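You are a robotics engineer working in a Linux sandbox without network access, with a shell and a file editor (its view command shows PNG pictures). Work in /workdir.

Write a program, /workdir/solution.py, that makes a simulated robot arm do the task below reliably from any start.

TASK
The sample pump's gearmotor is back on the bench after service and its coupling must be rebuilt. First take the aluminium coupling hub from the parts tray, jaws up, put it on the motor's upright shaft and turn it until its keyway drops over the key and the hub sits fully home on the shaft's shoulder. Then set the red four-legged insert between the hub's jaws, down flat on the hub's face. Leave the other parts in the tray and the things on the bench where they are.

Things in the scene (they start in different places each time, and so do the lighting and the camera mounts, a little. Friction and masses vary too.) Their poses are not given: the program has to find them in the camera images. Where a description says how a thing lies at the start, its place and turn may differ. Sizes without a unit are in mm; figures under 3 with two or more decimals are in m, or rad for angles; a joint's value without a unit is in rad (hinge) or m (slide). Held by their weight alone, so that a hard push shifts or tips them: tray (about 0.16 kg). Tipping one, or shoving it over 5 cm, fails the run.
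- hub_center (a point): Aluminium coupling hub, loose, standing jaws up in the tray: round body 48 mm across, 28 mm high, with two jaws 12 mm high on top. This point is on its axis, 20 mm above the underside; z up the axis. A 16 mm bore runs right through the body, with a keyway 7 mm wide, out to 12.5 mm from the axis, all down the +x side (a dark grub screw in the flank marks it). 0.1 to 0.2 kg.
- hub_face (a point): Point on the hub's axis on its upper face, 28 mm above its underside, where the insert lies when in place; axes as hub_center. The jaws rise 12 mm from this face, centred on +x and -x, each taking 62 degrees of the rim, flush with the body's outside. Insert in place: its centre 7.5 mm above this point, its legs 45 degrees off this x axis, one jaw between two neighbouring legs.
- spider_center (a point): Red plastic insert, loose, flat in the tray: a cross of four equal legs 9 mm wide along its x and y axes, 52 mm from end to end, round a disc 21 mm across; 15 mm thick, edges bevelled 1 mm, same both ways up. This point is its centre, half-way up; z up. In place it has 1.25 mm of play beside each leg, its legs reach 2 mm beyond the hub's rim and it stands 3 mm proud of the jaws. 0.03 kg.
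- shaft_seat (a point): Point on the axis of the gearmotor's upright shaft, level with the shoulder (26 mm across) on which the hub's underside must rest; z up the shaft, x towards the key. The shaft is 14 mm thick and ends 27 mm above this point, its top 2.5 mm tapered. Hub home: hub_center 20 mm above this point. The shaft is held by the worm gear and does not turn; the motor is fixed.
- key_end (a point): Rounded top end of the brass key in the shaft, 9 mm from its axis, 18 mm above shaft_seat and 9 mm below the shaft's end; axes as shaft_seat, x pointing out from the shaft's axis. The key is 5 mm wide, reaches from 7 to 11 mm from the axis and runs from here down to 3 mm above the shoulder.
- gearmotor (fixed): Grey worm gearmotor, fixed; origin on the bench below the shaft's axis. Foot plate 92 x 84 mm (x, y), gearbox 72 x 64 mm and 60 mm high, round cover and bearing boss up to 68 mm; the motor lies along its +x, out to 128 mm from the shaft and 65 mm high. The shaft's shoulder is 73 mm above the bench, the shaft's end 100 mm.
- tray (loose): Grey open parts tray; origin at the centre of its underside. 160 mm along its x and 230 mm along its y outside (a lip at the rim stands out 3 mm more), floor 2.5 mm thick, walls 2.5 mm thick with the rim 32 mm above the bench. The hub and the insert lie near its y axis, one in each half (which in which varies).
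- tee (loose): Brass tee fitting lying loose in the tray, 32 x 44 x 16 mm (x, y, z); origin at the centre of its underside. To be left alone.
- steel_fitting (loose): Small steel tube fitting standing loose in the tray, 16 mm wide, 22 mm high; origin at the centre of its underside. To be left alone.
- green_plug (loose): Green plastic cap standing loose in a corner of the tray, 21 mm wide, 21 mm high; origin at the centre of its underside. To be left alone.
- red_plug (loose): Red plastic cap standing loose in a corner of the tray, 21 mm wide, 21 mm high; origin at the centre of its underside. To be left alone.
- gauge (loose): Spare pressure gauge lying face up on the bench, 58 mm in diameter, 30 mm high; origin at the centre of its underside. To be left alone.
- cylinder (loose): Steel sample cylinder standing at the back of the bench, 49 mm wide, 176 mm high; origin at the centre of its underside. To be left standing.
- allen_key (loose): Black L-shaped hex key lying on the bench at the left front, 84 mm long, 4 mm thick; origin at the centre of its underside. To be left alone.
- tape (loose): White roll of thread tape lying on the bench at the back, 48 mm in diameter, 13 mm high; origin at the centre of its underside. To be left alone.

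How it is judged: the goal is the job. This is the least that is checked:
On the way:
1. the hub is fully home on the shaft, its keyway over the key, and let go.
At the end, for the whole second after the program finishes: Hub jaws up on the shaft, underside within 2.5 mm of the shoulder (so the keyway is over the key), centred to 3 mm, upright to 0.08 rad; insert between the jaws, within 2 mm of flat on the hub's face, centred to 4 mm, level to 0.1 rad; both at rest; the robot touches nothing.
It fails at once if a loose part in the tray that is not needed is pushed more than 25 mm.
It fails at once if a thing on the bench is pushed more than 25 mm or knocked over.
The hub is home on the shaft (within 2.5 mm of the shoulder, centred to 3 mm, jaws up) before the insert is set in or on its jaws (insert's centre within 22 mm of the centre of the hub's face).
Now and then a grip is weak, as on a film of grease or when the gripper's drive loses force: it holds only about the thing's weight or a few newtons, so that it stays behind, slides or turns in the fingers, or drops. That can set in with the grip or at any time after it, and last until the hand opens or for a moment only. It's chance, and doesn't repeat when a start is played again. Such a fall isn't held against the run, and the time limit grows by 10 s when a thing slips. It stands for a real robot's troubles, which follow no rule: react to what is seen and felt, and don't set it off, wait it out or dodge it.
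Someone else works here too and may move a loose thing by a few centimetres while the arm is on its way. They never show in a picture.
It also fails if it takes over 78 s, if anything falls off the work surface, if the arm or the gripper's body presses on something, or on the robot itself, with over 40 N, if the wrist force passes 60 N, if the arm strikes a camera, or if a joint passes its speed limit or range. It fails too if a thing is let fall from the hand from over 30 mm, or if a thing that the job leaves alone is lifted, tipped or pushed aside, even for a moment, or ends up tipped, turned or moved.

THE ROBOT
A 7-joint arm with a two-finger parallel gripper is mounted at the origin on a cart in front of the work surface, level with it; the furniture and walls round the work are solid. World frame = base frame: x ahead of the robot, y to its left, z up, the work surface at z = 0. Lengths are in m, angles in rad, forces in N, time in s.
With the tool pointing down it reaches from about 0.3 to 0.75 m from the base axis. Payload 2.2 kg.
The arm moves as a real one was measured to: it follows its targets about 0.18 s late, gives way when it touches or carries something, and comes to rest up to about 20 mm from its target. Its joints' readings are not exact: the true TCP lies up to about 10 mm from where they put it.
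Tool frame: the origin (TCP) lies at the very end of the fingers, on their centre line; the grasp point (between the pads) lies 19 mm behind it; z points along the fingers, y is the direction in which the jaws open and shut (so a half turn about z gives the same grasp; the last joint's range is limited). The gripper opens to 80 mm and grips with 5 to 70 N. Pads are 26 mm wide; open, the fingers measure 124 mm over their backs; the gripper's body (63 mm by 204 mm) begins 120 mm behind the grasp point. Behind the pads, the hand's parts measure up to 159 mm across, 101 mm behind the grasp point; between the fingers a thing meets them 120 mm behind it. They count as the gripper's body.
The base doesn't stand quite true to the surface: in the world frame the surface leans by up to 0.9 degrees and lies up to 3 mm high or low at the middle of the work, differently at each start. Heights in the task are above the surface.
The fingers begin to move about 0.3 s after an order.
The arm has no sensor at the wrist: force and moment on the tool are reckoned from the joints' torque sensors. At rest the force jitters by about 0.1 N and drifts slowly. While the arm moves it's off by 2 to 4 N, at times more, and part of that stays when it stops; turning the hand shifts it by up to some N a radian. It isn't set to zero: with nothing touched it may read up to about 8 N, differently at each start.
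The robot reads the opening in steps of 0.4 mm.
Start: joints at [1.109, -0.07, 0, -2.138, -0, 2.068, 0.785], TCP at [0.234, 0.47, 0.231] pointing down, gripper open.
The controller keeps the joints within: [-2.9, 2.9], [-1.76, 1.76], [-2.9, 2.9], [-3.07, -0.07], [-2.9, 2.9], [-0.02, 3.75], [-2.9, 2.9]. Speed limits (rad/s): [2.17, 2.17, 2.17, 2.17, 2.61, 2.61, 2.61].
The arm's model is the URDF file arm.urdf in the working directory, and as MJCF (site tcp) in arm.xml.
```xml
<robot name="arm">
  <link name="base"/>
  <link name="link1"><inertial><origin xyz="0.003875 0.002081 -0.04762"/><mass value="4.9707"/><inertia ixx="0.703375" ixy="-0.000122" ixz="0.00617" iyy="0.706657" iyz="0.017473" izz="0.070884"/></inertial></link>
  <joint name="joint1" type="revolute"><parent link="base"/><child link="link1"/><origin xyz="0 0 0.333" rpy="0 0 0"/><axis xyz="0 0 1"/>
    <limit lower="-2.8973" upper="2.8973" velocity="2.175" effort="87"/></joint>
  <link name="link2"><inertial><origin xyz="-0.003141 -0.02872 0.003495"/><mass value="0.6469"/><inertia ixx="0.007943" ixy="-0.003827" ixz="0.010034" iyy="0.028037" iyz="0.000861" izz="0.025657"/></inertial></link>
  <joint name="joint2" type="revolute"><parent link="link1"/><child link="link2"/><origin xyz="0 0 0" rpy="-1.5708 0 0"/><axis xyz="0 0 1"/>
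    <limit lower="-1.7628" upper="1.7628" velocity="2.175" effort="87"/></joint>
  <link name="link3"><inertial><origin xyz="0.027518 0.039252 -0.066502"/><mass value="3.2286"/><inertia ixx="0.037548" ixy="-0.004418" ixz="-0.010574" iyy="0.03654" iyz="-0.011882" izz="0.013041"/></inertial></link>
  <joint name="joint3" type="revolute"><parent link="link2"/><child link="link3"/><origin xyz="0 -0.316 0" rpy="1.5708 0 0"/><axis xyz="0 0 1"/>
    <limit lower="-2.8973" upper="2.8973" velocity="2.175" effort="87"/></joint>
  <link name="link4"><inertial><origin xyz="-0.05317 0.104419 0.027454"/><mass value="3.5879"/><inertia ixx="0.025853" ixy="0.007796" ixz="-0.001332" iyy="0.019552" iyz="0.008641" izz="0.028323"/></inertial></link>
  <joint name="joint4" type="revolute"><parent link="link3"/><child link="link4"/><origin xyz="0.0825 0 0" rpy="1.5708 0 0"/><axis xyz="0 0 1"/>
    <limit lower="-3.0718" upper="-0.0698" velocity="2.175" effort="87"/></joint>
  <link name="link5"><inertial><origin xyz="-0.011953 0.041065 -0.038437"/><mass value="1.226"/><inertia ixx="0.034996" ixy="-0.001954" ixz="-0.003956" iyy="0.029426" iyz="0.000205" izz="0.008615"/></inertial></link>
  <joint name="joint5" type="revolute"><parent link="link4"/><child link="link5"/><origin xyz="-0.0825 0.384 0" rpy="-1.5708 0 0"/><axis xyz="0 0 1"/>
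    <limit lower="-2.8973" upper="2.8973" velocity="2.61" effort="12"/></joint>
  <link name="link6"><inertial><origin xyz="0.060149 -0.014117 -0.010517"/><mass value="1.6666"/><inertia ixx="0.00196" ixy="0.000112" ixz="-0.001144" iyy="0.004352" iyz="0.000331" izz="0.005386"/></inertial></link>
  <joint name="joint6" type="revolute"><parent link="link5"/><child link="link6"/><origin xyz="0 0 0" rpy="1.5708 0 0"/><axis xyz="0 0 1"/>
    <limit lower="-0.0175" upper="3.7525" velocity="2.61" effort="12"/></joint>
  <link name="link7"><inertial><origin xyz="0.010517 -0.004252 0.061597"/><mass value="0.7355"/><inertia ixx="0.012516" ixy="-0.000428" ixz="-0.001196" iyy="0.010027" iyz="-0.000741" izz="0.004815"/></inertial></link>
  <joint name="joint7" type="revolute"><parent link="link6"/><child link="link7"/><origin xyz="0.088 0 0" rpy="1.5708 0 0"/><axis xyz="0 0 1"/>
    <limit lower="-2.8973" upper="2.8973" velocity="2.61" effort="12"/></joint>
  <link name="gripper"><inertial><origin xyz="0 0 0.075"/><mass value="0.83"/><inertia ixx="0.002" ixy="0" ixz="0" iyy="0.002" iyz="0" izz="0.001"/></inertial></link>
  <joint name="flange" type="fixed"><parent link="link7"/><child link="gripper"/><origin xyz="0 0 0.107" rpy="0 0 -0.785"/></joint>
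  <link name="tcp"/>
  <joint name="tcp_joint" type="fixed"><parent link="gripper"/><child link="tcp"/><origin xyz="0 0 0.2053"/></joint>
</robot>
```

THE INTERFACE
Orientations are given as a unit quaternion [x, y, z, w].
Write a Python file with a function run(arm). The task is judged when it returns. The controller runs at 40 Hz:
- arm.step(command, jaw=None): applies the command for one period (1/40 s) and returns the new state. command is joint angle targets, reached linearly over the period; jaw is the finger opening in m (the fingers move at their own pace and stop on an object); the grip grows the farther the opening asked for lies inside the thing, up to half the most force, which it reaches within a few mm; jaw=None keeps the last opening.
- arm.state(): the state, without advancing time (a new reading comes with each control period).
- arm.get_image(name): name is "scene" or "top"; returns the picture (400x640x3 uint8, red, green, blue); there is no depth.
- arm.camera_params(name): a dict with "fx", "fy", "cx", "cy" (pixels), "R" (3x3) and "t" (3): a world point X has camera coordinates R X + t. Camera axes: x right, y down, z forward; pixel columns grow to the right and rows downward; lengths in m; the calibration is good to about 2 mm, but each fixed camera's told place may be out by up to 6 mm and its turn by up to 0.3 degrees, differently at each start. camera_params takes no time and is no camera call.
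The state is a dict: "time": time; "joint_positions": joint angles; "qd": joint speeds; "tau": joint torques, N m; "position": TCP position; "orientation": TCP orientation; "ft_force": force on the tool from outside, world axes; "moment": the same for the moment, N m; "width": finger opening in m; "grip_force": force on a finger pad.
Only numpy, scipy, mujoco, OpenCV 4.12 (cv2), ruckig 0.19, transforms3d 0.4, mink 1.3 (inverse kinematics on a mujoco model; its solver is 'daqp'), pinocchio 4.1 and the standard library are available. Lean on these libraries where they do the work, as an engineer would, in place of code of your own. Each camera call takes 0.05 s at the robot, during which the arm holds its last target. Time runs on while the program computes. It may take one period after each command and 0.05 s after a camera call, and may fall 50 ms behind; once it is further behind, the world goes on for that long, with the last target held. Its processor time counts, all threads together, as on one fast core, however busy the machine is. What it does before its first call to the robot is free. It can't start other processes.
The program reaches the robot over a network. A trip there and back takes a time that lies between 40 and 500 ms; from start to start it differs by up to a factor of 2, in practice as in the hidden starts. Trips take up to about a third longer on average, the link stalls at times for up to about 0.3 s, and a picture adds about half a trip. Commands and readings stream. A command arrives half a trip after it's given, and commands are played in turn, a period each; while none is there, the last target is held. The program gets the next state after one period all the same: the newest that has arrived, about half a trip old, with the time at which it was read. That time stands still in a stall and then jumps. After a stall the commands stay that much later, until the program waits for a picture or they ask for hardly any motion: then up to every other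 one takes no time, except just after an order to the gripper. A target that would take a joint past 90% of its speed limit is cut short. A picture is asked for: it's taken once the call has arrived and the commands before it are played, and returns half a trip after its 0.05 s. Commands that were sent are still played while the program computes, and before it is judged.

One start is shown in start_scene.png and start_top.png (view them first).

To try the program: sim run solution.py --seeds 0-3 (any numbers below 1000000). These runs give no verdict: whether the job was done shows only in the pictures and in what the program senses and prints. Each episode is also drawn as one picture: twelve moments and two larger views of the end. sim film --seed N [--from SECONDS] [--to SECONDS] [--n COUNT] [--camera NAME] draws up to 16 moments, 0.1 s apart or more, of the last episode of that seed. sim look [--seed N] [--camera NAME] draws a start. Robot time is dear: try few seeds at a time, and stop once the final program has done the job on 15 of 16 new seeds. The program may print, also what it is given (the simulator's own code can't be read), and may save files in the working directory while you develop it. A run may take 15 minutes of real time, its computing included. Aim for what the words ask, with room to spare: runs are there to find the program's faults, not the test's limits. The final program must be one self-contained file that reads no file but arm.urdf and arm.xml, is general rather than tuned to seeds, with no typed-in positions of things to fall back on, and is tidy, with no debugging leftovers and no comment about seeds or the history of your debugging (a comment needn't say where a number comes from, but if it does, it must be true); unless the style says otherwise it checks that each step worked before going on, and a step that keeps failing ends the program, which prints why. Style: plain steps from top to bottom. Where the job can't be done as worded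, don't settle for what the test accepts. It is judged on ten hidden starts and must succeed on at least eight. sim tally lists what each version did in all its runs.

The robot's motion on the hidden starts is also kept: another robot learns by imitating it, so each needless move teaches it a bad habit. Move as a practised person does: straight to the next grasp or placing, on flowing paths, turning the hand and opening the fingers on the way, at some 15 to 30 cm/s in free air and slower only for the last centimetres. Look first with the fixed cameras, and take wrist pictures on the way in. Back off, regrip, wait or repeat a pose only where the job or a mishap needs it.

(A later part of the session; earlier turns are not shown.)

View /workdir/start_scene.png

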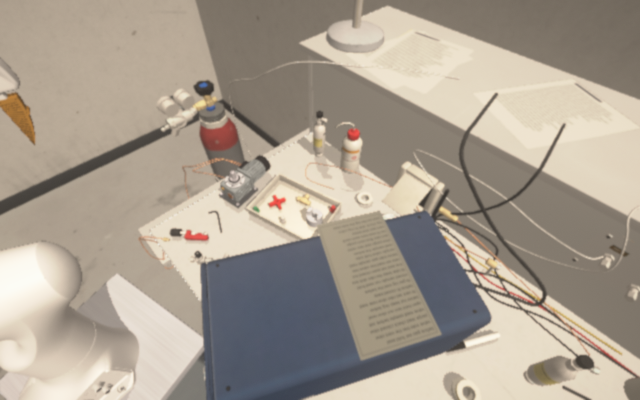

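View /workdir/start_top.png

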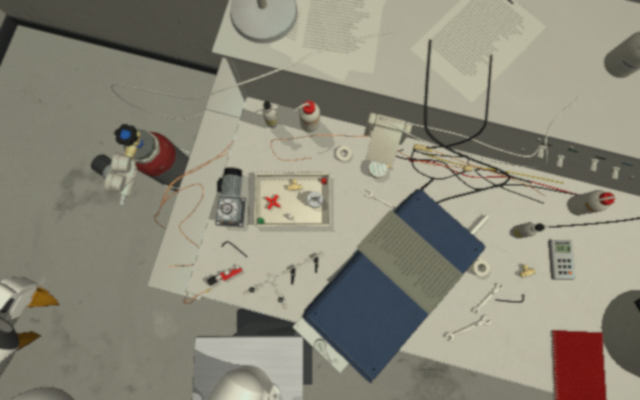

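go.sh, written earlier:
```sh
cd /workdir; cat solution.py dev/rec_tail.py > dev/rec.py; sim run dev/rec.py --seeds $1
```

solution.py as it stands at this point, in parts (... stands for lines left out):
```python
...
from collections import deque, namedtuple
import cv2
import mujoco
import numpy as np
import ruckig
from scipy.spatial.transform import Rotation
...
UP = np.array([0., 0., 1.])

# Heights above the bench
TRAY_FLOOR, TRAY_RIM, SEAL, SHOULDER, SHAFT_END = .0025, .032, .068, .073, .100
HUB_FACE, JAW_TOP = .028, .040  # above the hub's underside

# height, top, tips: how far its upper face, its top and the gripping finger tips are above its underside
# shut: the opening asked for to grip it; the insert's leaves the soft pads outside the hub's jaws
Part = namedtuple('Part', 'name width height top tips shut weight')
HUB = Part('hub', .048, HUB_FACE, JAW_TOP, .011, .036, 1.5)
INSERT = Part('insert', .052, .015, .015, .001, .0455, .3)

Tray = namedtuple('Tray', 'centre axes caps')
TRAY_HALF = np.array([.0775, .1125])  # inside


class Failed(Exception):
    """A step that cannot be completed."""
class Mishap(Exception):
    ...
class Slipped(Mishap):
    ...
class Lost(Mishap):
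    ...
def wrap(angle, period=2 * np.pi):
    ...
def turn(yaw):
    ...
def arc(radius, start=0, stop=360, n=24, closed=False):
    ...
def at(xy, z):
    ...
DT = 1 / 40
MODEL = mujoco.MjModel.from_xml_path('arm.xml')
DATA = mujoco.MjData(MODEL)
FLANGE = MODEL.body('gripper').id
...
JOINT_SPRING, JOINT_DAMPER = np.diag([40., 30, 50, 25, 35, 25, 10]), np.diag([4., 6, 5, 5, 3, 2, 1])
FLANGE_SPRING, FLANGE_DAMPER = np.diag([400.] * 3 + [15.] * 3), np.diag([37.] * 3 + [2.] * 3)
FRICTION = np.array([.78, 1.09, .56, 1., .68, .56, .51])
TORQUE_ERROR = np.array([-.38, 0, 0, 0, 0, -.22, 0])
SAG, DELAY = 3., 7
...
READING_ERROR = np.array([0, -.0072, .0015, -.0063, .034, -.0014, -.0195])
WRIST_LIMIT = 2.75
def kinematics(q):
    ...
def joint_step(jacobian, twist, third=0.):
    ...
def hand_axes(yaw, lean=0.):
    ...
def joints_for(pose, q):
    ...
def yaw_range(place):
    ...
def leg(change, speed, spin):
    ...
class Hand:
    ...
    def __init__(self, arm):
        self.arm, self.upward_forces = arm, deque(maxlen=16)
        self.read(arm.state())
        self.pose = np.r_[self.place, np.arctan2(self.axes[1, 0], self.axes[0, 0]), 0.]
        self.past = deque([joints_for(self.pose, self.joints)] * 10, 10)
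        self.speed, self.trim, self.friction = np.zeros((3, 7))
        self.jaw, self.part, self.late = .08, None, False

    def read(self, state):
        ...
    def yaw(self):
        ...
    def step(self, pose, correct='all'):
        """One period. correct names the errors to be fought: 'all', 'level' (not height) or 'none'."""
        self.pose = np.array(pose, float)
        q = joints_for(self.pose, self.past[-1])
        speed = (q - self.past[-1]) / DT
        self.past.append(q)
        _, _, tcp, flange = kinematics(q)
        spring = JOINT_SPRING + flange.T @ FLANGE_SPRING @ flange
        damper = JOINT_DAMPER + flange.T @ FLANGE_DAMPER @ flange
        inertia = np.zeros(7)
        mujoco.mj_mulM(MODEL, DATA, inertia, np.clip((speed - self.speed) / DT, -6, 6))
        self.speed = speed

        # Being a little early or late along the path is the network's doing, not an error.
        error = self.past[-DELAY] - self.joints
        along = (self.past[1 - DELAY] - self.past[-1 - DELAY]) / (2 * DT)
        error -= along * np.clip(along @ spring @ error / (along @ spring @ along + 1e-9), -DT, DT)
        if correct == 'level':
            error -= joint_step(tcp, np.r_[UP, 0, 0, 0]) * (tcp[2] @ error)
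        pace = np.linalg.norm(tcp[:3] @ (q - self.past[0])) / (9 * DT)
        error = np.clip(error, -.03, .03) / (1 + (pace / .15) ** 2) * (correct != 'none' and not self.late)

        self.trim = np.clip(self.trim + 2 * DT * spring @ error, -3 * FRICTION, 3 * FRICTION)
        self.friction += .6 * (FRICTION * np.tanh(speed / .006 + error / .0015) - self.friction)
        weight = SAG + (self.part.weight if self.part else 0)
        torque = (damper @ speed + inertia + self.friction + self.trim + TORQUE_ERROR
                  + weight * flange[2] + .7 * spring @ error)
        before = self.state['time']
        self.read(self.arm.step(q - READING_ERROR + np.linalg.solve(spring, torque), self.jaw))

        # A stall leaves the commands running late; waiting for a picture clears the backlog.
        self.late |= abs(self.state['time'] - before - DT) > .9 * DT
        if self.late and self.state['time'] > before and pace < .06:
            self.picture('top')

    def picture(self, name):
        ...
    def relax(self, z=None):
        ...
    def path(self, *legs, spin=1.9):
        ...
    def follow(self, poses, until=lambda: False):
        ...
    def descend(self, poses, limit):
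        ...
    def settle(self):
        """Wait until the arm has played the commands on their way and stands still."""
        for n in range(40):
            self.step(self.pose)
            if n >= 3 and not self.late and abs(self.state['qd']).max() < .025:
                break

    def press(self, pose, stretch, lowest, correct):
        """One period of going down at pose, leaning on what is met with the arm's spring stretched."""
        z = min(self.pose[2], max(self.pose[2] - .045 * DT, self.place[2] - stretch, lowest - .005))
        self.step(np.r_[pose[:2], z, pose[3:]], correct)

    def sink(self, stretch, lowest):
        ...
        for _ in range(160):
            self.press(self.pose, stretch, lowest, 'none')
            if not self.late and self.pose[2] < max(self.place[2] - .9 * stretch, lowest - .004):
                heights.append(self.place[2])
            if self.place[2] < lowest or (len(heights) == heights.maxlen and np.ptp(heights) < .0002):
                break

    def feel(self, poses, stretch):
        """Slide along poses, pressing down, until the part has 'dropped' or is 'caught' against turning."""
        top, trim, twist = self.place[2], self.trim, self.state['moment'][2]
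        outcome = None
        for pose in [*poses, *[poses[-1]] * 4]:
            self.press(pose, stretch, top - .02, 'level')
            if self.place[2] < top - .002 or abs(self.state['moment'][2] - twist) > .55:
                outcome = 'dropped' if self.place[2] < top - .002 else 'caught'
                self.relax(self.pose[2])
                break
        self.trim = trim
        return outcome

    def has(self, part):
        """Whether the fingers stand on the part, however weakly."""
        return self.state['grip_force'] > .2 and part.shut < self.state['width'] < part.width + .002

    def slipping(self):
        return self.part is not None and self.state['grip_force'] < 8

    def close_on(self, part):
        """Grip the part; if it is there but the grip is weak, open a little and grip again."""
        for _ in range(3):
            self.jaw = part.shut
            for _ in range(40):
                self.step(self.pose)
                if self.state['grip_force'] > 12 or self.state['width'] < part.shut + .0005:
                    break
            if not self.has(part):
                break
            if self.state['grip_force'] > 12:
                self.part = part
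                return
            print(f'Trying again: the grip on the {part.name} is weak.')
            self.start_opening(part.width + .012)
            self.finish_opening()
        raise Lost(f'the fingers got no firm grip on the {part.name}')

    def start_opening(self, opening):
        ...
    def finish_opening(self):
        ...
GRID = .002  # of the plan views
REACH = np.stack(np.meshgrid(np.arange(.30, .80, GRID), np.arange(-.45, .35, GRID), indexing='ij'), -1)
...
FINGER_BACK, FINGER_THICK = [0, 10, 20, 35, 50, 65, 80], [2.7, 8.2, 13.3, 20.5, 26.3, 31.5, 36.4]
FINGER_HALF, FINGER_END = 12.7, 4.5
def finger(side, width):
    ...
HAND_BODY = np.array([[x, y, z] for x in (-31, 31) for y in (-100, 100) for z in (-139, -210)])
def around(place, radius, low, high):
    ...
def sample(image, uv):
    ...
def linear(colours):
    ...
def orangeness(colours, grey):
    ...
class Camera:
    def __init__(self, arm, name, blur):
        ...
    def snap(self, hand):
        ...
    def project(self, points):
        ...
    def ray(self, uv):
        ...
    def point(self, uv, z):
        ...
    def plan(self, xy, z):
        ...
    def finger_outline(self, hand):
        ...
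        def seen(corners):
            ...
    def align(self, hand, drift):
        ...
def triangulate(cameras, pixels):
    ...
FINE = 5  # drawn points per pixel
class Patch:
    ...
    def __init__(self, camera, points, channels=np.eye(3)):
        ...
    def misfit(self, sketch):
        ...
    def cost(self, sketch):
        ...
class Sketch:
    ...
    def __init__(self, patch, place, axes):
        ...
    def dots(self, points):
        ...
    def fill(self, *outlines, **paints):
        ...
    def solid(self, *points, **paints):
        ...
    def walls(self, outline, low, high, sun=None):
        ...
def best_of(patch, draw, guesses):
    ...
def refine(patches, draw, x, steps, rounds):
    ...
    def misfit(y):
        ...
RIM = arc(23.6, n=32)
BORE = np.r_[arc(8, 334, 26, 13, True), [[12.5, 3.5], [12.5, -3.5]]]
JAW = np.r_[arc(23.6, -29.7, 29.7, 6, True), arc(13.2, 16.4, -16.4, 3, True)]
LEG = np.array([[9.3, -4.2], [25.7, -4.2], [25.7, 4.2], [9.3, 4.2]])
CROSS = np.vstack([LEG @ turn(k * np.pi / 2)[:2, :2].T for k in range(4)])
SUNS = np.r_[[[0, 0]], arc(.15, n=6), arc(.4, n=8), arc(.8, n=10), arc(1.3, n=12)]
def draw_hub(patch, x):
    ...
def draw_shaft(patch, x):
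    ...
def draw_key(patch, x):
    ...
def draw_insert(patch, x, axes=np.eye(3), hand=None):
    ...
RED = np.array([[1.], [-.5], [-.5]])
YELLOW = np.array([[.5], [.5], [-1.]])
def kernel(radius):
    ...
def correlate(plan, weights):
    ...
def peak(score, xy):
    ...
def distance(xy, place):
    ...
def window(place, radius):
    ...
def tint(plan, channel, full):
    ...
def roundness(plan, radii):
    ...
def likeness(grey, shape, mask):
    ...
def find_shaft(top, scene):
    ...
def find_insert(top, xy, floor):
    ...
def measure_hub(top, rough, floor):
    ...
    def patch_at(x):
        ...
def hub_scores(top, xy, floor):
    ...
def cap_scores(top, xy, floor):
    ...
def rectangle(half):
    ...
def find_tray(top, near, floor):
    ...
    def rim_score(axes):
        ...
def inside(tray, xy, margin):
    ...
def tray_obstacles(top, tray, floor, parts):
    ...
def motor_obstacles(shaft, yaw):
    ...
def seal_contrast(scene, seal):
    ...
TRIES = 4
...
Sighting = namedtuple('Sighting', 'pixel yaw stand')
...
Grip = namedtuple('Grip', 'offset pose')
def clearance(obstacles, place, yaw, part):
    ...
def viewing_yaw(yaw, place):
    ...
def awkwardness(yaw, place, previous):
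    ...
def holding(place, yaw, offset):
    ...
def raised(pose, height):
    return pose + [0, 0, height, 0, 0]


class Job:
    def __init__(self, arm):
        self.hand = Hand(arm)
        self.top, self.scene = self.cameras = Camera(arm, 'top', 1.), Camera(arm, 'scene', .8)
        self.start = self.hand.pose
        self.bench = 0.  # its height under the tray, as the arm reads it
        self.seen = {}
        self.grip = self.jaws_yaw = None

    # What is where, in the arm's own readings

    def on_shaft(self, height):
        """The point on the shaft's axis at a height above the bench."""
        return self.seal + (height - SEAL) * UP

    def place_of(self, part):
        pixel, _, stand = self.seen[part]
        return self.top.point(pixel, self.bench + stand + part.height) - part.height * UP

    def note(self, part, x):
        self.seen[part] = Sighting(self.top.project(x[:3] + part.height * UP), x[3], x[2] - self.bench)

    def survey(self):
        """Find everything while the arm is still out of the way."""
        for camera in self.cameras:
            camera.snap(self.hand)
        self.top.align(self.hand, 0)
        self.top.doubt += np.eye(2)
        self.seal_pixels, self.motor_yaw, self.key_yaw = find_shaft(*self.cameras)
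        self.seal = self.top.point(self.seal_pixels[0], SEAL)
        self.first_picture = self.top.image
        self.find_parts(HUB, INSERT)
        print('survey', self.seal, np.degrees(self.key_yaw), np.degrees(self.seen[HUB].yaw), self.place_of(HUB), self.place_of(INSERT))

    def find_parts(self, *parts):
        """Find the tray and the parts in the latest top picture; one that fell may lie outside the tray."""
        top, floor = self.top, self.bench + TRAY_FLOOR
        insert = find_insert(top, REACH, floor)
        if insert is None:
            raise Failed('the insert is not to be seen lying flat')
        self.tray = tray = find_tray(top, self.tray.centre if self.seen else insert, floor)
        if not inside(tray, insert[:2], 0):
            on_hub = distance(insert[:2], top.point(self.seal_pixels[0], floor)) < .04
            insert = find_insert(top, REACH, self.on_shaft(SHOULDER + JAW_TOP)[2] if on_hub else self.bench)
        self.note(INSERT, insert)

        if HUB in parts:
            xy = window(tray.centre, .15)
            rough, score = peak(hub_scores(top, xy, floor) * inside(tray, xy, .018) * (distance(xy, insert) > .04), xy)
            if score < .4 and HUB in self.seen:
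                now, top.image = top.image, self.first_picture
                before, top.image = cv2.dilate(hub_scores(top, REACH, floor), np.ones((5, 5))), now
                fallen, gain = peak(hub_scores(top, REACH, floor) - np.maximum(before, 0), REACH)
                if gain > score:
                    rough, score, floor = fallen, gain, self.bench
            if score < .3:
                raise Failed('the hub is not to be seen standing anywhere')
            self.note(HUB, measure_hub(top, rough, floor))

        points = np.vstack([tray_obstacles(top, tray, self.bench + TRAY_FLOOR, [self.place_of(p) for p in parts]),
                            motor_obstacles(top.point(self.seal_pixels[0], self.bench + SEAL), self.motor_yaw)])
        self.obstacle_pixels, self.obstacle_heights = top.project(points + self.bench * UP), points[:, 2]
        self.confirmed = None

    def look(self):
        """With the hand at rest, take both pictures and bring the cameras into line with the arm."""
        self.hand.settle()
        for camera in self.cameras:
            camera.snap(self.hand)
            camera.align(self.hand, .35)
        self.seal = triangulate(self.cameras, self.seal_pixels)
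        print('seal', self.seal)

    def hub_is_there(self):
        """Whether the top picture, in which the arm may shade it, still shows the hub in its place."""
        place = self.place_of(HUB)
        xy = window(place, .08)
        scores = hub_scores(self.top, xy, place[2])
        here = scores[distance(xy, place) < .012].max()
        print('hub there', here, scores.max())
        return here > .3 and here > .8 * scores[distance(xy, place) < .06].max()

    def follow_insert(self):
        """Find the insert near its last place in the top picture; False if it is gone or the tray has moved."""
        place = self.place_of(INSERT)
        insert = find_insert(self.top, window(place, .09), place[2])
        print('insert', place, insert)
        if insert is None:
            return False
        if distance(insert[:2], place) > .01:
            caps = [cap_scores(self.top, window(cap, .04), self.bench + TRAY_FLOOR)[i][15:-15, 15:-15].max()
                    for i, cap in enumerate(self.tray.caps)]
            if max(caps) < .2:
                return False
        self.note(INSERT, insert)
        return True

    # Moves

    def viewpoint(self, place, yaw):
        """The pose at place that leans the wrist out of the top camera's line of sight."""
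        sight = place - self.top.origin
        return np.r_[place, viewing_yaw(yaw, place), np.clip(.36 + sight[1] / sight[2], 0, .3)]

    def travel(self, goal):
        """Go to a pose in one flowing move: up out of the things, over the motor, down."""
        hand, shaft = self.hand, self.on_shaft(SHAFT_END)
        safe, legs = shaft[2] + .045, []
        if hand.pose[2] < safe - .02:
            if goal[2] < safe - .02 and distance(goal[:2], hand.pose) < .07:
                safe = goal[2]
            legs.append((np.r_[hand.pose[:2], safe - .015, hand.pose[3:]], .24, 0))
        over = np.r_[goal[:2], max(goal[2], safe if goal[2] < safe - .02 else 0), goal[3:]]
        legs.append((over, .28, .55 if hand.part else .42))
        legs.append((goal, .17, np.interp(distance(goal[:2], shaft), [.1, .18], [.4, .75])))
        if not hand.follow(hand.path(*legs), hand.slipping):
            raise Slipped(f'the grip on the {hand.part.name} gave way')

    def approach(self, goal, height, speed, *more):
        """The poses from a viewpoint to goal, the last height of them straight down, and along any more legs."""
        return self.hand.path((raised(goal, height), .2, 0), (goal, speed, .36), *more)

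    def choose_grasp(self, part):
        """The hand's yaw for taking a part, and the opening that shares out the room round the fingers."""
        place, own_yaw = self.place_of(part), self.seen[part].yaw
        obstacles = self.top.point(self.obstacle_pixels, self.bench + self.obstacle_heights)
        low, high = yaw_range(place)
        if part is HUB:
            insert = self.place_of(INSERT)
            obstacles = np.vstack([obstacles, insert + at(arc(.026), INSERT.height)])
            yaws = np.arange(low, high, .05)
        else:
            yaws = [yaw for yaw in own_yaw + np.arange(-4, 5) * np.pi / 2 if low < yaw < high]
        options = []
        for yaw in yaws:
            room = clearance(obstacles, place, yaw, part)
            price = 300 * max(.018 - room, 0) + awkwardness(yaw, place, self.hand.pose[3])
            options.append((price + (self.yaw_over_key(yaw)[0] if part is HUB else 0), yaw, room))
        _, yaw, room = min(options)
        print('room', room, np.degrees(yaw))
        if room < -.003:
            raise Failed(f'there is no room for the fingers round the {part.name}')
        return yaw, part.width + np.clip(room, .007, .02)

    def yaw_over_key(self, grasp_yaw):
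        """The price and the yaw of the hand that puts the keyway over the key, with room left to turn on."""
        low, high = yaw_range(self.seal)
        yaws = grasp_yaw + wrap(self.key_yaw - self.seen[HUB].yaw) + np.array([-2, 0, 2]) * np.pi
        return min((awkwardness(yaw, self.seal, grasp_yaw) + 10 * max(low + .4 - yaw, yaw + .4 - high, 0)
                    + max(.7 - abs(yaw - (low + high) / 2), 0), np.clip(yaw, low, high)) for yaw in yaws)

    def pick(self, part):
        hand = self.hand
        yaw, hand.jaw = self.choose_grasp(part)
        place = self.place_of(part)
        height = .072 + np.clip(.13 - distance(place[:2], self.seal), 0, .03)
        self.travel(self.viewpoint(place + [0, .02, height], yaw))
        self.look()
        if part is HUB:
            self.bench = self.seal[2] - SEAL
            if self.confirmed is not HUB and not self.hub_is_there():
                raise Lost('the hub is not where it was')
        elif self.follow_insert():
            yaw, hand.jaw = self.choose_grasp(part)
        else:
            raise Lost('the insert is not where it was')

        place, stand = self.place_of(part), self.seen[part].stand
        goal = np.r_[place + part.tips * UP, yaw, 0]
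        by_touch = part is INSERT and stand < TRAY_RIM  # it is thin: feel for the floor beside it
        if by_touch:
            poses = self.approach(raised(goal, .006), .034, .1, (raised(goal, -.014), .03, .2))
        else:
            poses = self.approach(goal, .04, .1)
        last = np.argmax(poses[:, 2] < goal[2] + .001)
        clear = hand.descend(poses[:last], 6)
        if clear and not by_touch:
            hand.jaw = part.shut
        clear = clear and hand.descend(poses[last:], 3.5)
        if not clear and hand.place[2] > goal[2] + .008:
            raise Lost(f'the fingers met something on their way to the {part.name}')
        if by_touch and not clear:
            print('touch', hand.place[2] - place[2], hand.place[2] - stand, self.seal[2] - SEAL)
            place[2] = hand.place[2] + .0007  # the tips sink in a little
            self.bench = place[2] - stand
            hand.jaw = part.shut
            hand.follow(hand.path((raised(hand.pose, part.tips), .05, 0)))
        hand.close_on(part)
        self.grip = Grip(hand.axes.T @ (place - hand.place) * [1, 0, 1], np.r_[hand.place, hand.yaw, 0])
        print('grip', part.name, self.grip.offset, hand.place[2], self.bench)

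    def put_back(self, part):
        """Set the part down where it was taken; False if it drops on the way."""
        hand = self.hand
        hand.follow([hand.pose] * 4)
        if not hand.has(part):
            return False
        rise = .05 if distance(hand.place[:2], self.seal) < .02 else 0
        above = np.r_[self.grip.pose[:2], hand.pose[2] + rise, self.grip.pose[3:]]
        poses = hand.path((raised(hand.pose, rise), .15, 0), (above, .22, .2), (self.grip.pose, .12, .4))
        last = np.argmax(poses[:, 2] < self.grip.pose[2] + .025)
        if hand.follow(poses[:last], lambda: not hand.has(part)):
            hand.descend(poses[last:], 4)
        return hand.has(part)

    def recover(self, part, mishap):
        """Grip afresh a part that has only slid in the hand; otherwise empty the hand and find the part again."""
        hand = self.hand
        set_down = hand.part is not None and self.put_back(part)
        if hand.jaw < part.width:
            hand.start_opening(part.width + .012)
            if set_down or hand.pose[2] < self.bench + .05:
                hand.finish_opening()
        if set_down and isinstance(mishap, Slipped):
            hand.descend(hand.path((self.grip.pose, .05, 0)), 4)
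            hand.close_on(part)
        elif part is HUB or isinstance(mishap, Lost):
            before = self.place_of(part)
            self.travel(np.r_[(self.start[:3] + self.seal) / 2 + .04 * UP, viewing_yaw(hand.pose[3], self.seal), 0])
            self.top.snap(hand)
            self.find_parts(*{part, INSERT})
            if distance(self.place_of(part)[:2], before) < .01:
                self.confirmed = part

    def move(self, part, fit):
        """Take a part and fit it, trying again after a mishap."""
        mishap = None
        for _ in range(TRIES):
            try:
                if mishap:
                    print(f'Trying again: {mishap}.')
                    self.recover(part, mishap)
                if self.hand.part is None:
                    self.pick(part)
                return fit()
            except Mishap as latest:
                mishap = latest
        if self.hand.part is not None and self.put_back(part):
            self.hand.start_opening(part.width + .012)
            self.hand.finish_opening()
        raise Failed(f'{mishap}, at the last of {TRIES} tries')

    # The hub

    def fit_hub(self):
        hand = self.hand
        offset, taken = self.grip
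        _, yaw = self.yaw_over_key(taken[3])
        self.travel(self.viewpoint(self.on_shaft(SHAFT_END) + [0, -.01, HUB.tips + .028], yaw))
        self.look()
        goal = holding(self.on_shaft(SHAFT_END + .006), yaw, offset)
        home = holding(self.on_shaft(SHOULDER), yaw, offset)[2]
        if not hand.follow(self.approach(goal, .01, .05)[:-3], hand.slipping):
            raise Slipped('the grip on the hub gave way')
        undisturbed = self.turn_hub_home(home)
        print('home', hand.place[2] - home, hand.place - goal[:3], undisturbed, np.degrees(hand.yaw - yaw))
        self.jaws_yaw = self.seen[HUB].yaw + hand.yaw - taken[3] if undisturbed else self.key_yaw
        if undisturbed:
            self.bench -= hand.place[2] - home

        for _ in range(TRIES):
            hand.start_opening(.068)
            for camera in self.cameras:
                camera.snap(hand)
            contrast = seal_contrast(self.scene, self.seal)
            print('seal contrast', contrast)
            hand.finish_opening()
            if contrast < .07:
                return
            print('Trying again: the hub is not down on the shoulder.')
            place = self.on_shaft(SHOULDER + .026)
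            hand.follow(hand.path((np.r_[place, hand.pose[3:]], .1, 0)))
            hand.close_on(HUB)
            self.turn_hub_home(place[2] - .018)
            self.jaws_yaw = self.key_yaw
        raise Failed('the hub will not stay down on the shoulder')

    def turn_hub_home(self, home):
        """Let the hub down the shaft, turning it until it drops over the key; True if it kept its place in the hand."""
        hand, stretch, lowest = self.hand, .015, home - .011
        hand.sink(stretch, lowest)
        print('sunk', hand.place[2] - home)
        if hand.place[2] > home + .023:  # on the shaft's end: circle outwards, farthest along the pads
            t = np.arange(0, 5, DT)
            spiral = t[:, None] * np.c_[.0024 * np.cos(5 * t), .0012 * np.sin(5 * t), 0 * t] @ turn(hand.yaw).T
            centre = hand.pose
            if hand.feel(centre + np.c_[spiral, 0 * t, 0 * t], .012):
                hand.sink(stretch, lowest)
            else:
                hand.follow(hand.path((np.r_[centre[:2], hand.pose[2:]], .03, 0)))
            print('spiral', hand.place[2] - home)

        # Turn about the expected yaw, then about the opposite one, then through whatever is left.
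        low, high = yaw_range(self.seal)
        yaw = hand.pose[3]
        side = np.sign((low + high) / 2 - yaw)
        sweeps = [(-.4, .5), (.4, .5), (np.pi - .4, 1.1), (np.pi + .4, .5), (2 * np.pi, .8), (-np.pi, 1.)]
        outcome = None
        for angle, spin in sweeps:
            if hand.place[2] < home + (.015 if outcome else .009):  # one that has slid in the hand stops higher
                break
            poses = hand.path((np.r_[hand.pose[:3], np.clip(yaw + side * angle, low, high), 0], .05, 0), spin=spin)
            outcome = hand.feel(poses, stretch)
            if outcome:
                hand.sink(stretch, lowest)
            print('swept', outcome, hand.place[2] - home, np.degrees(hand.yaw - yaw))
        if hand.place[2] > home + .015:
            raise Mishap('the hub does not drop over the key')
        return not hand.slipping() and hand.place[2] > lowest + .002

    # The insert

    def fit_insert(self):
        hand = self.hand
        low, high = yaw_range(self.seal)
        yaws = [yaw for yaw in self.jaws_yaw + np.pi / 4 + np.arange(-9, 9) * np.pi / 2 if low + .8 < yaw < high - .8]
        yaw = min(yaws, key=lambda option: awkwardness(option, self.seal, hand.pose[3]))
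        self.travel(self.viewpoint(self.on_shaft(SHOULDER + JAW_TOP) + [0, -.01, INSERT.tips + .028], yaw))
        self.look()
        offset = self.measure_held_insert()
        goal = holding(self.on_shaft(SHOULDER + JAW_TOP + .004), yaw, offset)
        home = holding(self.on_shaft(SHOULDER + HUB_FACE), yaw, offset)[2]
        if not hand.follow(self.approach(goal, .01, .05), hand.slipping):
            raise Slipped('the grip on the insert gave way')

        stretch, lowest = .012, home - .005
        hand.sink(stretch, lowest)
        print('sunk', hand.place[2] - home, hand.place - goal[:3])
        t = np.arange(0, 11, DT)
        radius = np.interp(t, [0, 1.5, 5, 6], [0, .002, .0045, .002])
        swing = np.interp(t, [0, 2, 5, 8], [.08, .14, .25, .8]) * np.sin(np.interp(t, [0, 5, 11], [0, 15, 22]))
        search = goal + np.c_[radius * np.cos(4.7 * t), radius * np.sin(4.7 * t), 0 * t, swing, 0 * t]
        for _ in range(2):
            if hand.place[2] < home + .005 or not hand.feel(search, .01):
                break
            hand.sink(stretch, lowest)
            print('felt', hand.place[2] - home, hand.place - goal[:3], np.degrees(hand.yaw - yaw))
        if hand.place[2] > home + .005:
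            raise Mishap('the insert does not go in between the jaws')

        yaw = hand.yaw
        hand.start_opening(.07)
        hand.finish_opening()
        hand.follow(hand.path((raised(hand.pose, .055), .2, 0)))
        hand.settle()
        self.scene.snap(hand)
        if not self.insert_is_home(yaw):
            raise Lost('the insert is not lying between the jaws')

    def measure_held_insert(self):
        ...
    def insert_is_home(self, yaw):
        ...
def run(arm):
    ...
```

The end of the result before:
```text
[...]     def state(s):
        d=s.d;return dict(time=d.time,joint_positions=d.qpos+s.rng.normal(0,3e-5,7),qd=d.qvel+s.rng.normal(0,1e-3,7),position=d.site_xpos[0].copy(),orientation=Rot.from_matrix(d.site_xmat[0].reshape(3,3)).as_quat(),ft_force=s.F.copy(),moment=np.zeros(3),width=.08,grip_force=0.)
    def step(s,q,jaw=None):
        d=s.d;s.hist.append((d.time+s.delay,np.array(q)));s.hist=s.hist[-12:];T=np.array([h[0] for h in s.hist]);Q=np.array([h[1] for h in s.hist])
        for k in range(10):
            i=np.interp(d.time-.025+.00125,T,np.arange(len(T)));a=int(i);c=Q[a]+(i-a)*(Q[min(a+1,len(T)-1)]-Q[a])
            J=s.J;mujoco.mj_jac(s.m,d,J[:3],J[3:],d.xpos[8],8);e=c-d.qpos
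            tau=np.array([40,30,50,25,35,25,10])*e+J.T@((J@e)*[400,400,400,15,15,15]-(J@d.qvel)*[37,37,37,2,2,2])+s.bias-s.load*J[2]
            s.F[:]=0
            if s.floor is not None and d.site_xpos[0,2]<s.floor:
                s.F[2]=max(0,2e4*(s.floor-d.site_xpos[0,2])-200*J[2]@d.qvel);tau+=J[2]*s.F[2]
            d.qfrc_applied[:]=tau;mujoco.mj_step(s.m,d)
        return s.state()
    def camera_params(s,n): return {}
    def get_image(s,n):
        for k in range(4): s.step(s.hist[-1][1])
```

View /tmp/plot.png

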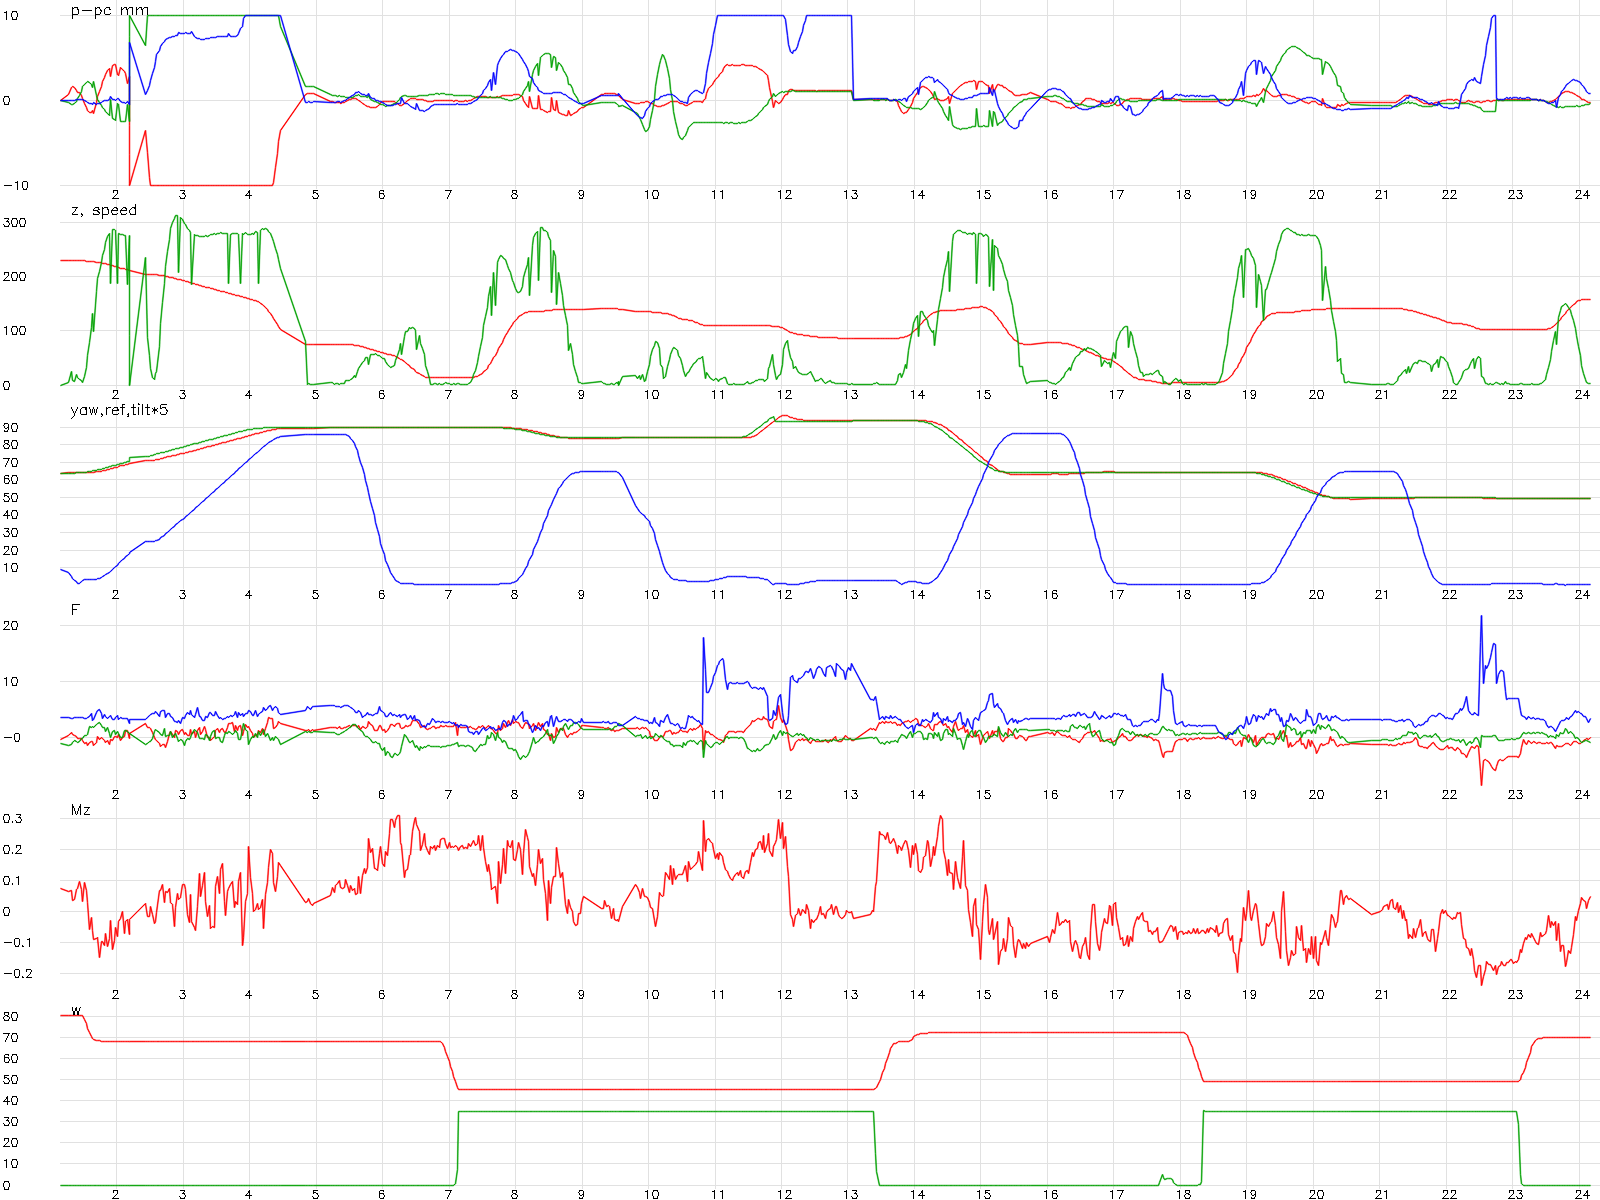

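```bash
cd /workdir && python - <<'E'
s=open('solution.py').read()
def rep(a,b,n=1):
    global s
    assert s.count(a)==n,(s.count(a),a)
    s=s.replace(a,b)
rep(".001, .0455, .3)",".001, .0475, .3)")
rep("""        if self.late and self.state['time'] > before and pace < .06:
""","""        calm = pace < .06 and abs(np.diff(self.past, axis=0)).max() < .2 * DT
        if self.late and self.state['time'] > before and calm:
""")
rep("""        self.jaw, self.part, self.late = .08, None, False
""","""        self.jaw, self.part, self.firmest, self.late = .08, None, 0., False
""")
rep("""        return self.state['grip_force'] > .2 and part.shut < self.state['width'] < part.width + .002

    def slipping(self):
        return self.part is not None and self.state['grip_force'] < 8
""","""        return self.state['grip_force'] > .2 and part.shut - .001 < self.state['width'] < part.width + .002

    def slipping(self):
        self.firmest = max(self.firmest, self.state['grip_force'])
        return self.part is not None and self.state['grip_force'] < .5 * self.firmest
""")
rep("""                if self.state['grip_force'] > 12 or self.state['width'] < part.shut + .0005:
                    break
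            if not self.has(part):
                break
            if self.state['grip_force'] > 12:
                self.part = part
                return
""","""                if self.state['grip_force'] > part.firm or self.state['width'] < part.shut + .0006:
                    break
            if not self.has(part):
                break
            if self.state['grip_force'] > part.firm:
                self.part, self.firmest = part, 0.
                return
""")
rep("""# shut: the opening asked for to grip it; the insert's leaves the soft pads outside the hub's jaws
Part = namedtuple('Part', 'name width height top tips shut weight')
HUB = Part('hub', .048, HUB_FACE, JAW_TOP, .011, .036, 1.5)
INSERT = Part('insert', .052, .015, .015, .001, .0475, .3)""","""# shut: the opening asked for to grip it; the insert's leaves the soft pads outside the hub's jaws
# firm: the least force of a sound grip
Part = namedtuple('Part', 'name width height top tips shut firm weight')
HUB = Part('hub', .048, HUB_FACE, JAW_TOP, .011, .036, 25, 1.5)
INSERT = Part('insert', .052, .015, .015, .001, .0475, 11, .3)""")
rep('''    def press(self''','''    def line_up(self):
        """Wait, if need be, until the hand is right above the pose it should have."""
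        for _ in range(30):
            if not self.late and np.linalg.norm(self.place[:2] - self.pose[:2]) < .0015:
                break
            self.step(self.pose)

    def press(self''')
a=s.index("    def feel(self");b=s.index("    def has(self")
s=s[:a]+'''    def feel(self, poses, stretch):
        """Slide along poses, pressing down; True as soon as the part drops or is held back sideways or in turning."""
        top, trim, start = self.place[2], self.trim, self.state
        for pose in [*poses, *[poses[-1]] * 4]:
            self.press(pose, stretch, top - .02, 'level')
            force, moment = (self.state[key] - start[key] for key in ('ft_force', 'moment'))
            felt = self.place[2] < top - .002 or np.hypot(*force[:2]) > 12 or abs(moment[2]) > .6
            if felt:
                self.relax(self.pose[2])
                break
        self.trim = trim
        return felt

'''+s[b:]
rep('''    def choose_grasp(''','''    def bring_over(self, goal):
        """From a viewpoint to goal, arriving at the pace at which the hand goes on sinking."""
        hand = self.hand
        poses = self.approach(raised(goal, -.006), .02, .045)
        if not hand.follow(poses[poses[:, 2] > goal[2]], hand.slipping):
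            raise Slipped(f'the grip on the {hand.part.name} gave way')
        hand.line_up()

    def choose_grasp(''')
rep("""        if not hand.follow(self.approach(goal, .01, .05)[:-3], hand.slipping):
            raise Slipped('the grip on the hub gave way')
""","""        self.bring_over(goal)
""")
rep("""        if not hand.follow(self.approach(goal, .01, .05), hand.slipping):
            raise Slipped('the grip on the insert gave way')
""","""        self.bring_over(goal)
""")
a=s.index("    def turn_hub_home(");b=s.index("    # The insert\n")
s=s[:a]+'''    def turn_hub_home(self, home):
        """Let the hub down the shaft, turning it until it drops over the key; True if it kept its place in the hand."""
        hand, stretch, lowest = self.hand, .015, home - .011
        hand.sink(stretch, lowest)
        print('sunk', hand.place[2] - home)
        low, high = yaw_range(self.seal)
        yaw = hand.pose[3]
        side = np.sign((low + high) / 2 - yaw)

        # Turn about the expected yaw, then about the opposite one, then through whatever is left. The heights
        # are those above which the hub may be resting on the shaft's end, not yet on the key.
        near = [(-.4, .5), (.4, .5)]
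        far = [(np.pi - .4, 1.1), (np.pi + .4, .5), (2 * np.pi, .8), (-np.pi, 1.)]
        felt = False
        for height, sweeps in (.022, near), (.019, near + far):
            if hand.place[2] > home + height:
                self.circle_on_shaft()
                hand.sink(stretch, lowest)
                print('spiral', hand.place[2] - home)
            for angle, spin in sweeps:
                if hand.place[2] < home + (.014 if felt else .009):  # one that has slid in the hand stops higher
                    return not hand.slipping() and hand.place[2] > lowest + .002
                turned = np.r_[hand.pose[:3], np.clip(yaw + side * angle, low, high), 0]
                felt = hand.feel(hand.path((turned, .05, 0), spin=spin), stretch)
                if felt:
                    hand.sink(stretch, lowest)
                print('swept', felt, hand.place[2] - home, np.degrees(hand.yaw - yaw))
        if hand.place[2] > home + .014:
            raise Mishap('the hub does not drop over the key')
        return False

    def circle_on_shaft(self):
        """Circle outwards until the bore finds the shaft, farthest along the pads, where the hub's place is least sure."""
        hand, t = self.hand, np.arange(0, 5, DT)
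        spiral = t[:, None] * np.c_[.0024 * np.cos(5 * t), .0014 * np.sin(5 * t), 0 * t] @ turn(hand.yaw).T
        centre = hand.pose
        if not hand.feel(centre + np.c_[spiral, 0 * t, 0 * t], .012):
            hand.follow(hand.path((np.r_[centre[:2], hand.pose[2:]], .03, 0)))

'''+s[b:]
open('solution.py','w').write(s)
E
sh dev/go.sh 9-12
```

```text
seed 9: ran (28.93 s, 1.25 s of it while the program computed)
  peaks (forces smoothed over 0.04 s; joint_speed as a share of its limit): {'wrist_N': 15.63, 'joint_speed': 0.57}
  printed:
    0.2 align top 65 [ 0.4374 -3.7135] [320.5215 183.6475]
    1.1 survey [0.6604 0.018  0.068 ] 55.0 140.32886252168896 [ 0.5063 -0.2146  0.0025] [ 0.4985 -0.0923  0.0025]
    1.1 room 0.03451755431822687 90.78263134634275
    4.8 align top 25 [-0.8219  1.2032] [319.7607 184.7494]
    5.0 align scene 82 [-1.268   0.8524] [318.5155 203.9563]
    5.0 seal [0.6628 0.0151 0.0735]
    5.0 hub there 0.8167236 0.8167236
    7.0 grip hub [-0.0003  0.      0.0105] 0.018517936212477187 0.005505007131282075
    7.3 Trying again: the grip on the hub gave way.
    11.5 align top 27 [1.9576 0.1155] [320.9205 184.846 ]
    11.7 align scene 24 [-0.1497 -0.8084] [318.519 203.684]
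    11.7 seal [0.6648 0.0185 0.0687]
    14.2 sunk 0.008003896793243065
    14.2 home 0.008003896793243065 [ 0.0027 -0.0016 -0.025 ] True 0.03144112561613067
    14.5 seal contrast 0.1671831
    14.7 Trying again: the hub is not down on the shoulder.
    16.5 sunk 0.017677238250082647
    17.4 swept True 0.017560789709882188 -16.36523124390295
    17.9 swept True 0.017596335880920536 -6.771213441790778
    18.5 swept True 0.017586391355048095 -18.57528836693728
    19.0 swept True 0.01761073598102615 -10.545482367194783
    20.0 swept True 0.01776530489082749 30.323134674791554
    22.4 swept True 0.017299546138417346 78.73037112021964
    23.7 swept True 0.0174381698815413 119.57345544845586
    24.2 swept True 0.01717082469402069 105.1349858213568
    24.2 Trying again: the hub does not drop over the key.
    27.6 room -0.02458775892732319 61.91991768040534
    27.6 Stopped: there is no room for the fingers round the hub.
    saved r_30af_0
seed 10: ran (26.17 s, 0.92 s of it while the program computed)
  peaks (forces smoothed over 0.04 s; joint_speed as a share of its limit): {'wrist_N': 10.2, 'joint_speed': 0.85}
  printed:
    0.2 align top 67 [-0.3674 -0.5586] [319.7227 186.7945]
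    1.0 survey [0.6019 0.0393 0.068 ] 35.0 159.43874031512158 [ 0.5729 -0.172   0.0025] [ 0.501  -0.2697  0.0025]
    1.0 room 0.025145449871322997 39.74423447300967
    4.7 align top 22 [0.0127 0.5616] [319.7099 187.2978]
    4.8 align scene 76 [-0.5778 -0.8321] [319.2085 202.2878]
    4.8 seal [0.6025 0.038  0.074 ]
    4.8 hub there 0.88607055 0.88607055
    6.8 grip hub [-0.0002  0.      0.0106] 0.019065003195808505 0.00596621388004806
    9.7 align top 24 [-0.1138 -0.1994] [319.6476 187.1759]
    9.8 align scene 54 [ 0.199  -0.6137] [319.4507 201.9895]
    9.8 seal [0.602  0.0383 0.0731]
    11.9 sunk 0.0015074606176482819
    11.9 home 0.0015074606176482819 [ 0.0017 -0.0014 -0.0315] True -0.09459335034767853
    12.2 seal contrast 0.019975185
    12.5 insert [ 0.5018 -0.2698  0.007 ] [ 0.5017 -0.2698  0.007   0.7551]
    12.5 room 0.018910223127003058 -136.73446028006734
    15.0 align top 19 [-0.0392  0.0964] [319.6194 187.2391]
    15.2 align scene 59 [-0.1874  0.1765] [319.2806 202.1231]
    15.2 seal [0.6022 0.038  0.0736]
    15.2 insert [ 0.5019 -0.2699  0.007 ] [ 0.502 -0.27   0.007  0.754]
    15.2 room 0.01896222085753515 -136.80005659307568
    16.9 touch -0.0016240233191460035 0.002834729943253775 0.0055537089256175315
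    17.6 grip insert [ 0.0003 -0.      0.0009] 0.00693977293787762 0.003534729943253775
    21.0 align top 20 [-0.2747 -0.9393] [319.5046 186.8176]
    21.1 align scene 61 [-0.2582 -1.2602] [319.2347 201.6606]
    21.1 seal [0.6013 0.0377 0.0724]
    21.2 held 0.048928 34.99999139472493 [ 0.0003 -0.      0.0009] [ 0.0005 -0.0009  0.0011] 2.119420987522543 [array([103.4669]), array([149.0142])]
    23.2 sunk -0.0005370548277611326 [ 0.0004 -0.0002 -0.0165]
    24.8 final [-0.0001 -0.0007  0.    ] 1.2722920476388713 [158.0809]
    24.8 The hub is home on the shaft and the insert lies between its jaws.
    saved r_91ac_0
seed 11: ran (25.87 s, 0.97 s of it while the program computed)
  peaks (forces smoothed over 0.04 s; joint_speed as a share of its limit): {'wrist_N': 13.93, 'joint_speed': 0.84}
  printed:
    0.2 align top 72 [1.1944 3.2372] [321.2734 190.5821]
    1.1 survey [0.4523 0.075  0.068 ] 305.0 147.41328379804378 [ 0.5904 -0.1288  0.0025] [ 0.611  -0.2417  0.0025]
    1.1 room 0.02918961515419009 124.36944115448117
    4.7 align top 42 [-0.5477 -0.2681] [320.7656 190.339 ]
    4.8 align scene 85 [-0.4198  2.6837] [319.3509 205.7588]
    4.8 seal [0.4517 0.0738 0.0665]
    4.8 hub there 0.7560527 0.7560527
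    6.8 grip hub [ 0.0002 -0.      0.011 ] 0.012034832587019678 -0.001460085231408212
    10.1 align top 27 [ 0.1737 -0.2014] [320.8774 190.2002]
    10.3 align scene 67 [-0.1873  0.0505] [319.2123 205.8217]
    10.3 seal [0.4516 0.0738 0.0667]
    12.4 sunk -0.003460319294154718
    12.4 home -0.003460319294154718 [-0.0005 -0.0031 -0.0365] True -0.3579299707268222
    12.7 seal contrast 0.011209011
    13.0 insert [ 0.6094 -0.2428  0.0045] [ 0.6095 -0.2428  0.0045  0.7899]
    13.0 room 0.009603036501293342 45.25906469871662
    15.7 align top 21 [-0.4764  0.0638] [320.5732 190.2674]
    15.8 align scene 77 [-0.1048 -0.0358] [319.121  205.8021]
    15.8 seal [0.4516 0.0729 0.0673]
    15.8 insert [ 0.6097 -0.2437  0.0045] [ 0.6097 -0.2437  0.0045  0.7879]
    15.8 room 0.009677798820580369 45.14456389411927
    17.6 touch -0.0032086053990973556 -0.0012083713363508497 -0.0007432760049131681
    18.2 grip insert [-0.0003  0.      0.0007] 0.002643371841899028 -0.0005083713363508496
    20.8 align top 23 [ 0.2396 -0.1517] [320.7257 190.1911]
    20.9 align scene 80 [ 0.2279 -0.0296] [319.3028 205.7518]
    20.9 seal [0.4513 0.0735 0.067 ]
    21.0 held 0.048928 35.00000387895852 [-0.0003  0.      0.0007] [-0.0007 -0.0002  0.    ] 0.22658081879416284 [array([76.7647]), array([94.4203])]
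    22.9 sunk -0.0028073277293236276 [ 0.0004 -0.0006 -0.0188]
    24.5 final [-0.0004 -0.0017  0.    ] 0.1325800754604564 [148.8007]
    24.5 The hub is home on the shaft and the insert lies between its jaws.
    saved r_8a2c_0
seed 12: ran (23.87 s, 0.92 s of it while the program computed)
  peaks (forces smoothed over 0.04 s; joint_speed as a share of its limit): {'wrist_N': 10.0, 'joint_speed': 0.67}
  printed:
    0.2 align top 65 [-0.8516 -0.9534] [319.2426 186.401 ]
    1.0 survey [0.6398 0.0346 0.068 ] 310.0 38.906213163744326 [ 0.5241 -0.1385  0.0025] [ 0.4759 -0.043   0.0025]
    1.0 room 0.028699539065101375 90.35975337593688
    4.5 align top 38 [0.2395 1.1787] [319.4369 187.4989]
    4.6 align scene 46 [0.6709 1.2084] [320.4306 204.2907]
    4.6 seal [0.6428 0.035  0.07  ]
    4.6 hub there 0.8888474 0.8888474
    6.6 grip hub [-0.0002  0.      0.0105] 0.015040250272691347 0.002037638408109249
    8.7 align top 19 [ 0.0147 -0.4368] [319.4152 187.2229]
    8.8 align scene 18 [-0.45    0.0171] [320.2129 204.399 ]
    8.8 seal [0.6421 0.0343 0.0713]
    11.3 sunk -0.0012197046029422953
    11.3 home -0.0012197046029422953 [ 0.0023 -0.0012 -0.0342] True 0.014744568702672104
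    11.6 seal contrast -4.1484833e-05
    11.8 insert [ 0.4781 -0.0427  0.0058] [ 0.4779 -0.0428  0.0058  0.2804]
    11.8 room 0.019299858840225684 106.06557071265588
    14.1 align top 38 [0.1802 0.4274] [319.5201 187.4964]
    14.2 align scene 44 [1.2366 0.5457] [321.0068 204.6247]
    14.2 seal [0.6417 0.0353 0.0725]
    14.2 insert [ 0.4788 -0.0424  0.0058] [ 0.4787 -0.0424  0.0058  0.2817]
    14.2 room 0.019356029158783775 106.14070401314855
    16.0 touch -0.003745476370509107 -0.00048813335945756264 0.0045455270826598865
    16.6 grip insert [-0.      0.      0.0008] 0.0035539947312654696 0.00021186664054243746
    18.7 align top 23 [0.1237 0.0507] [319.5923 187.4996]
    18.8 align scene 49 [-0.6256  0.0251] [320.4926 204.6651]
    18.8 seal [0.6425 0.035  0.0718]
    18.9 held 0.048928 34.99998137354851 [-0.      0.      0.0008] [0.0001 0.0017 0.0011] 0.04395995851905092 [array([114.6709]), array([150.4806])]
    20.9 sunk -0.002387397294979332 [ 0.0008 -0.0001 -0.0184]
    22.5 final [-0.0019 -0.0024  0.    ] -0.7715383874712679 [60.4526]
    22.5 The hub is home on the shaft and the insert lies between its jaws.
    saved r_8db0_0
seed 9 drawn, picture: /workdir/pics/film_22_9.png
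seed 10 drawn, picture: /workdir/pics/film_22_10.png
seed 11 drawn, picture: /workdir/pics/film_22_11.png
seed 12 drawn, picture: /workdir/pics/film_22_12.png
4 run
```

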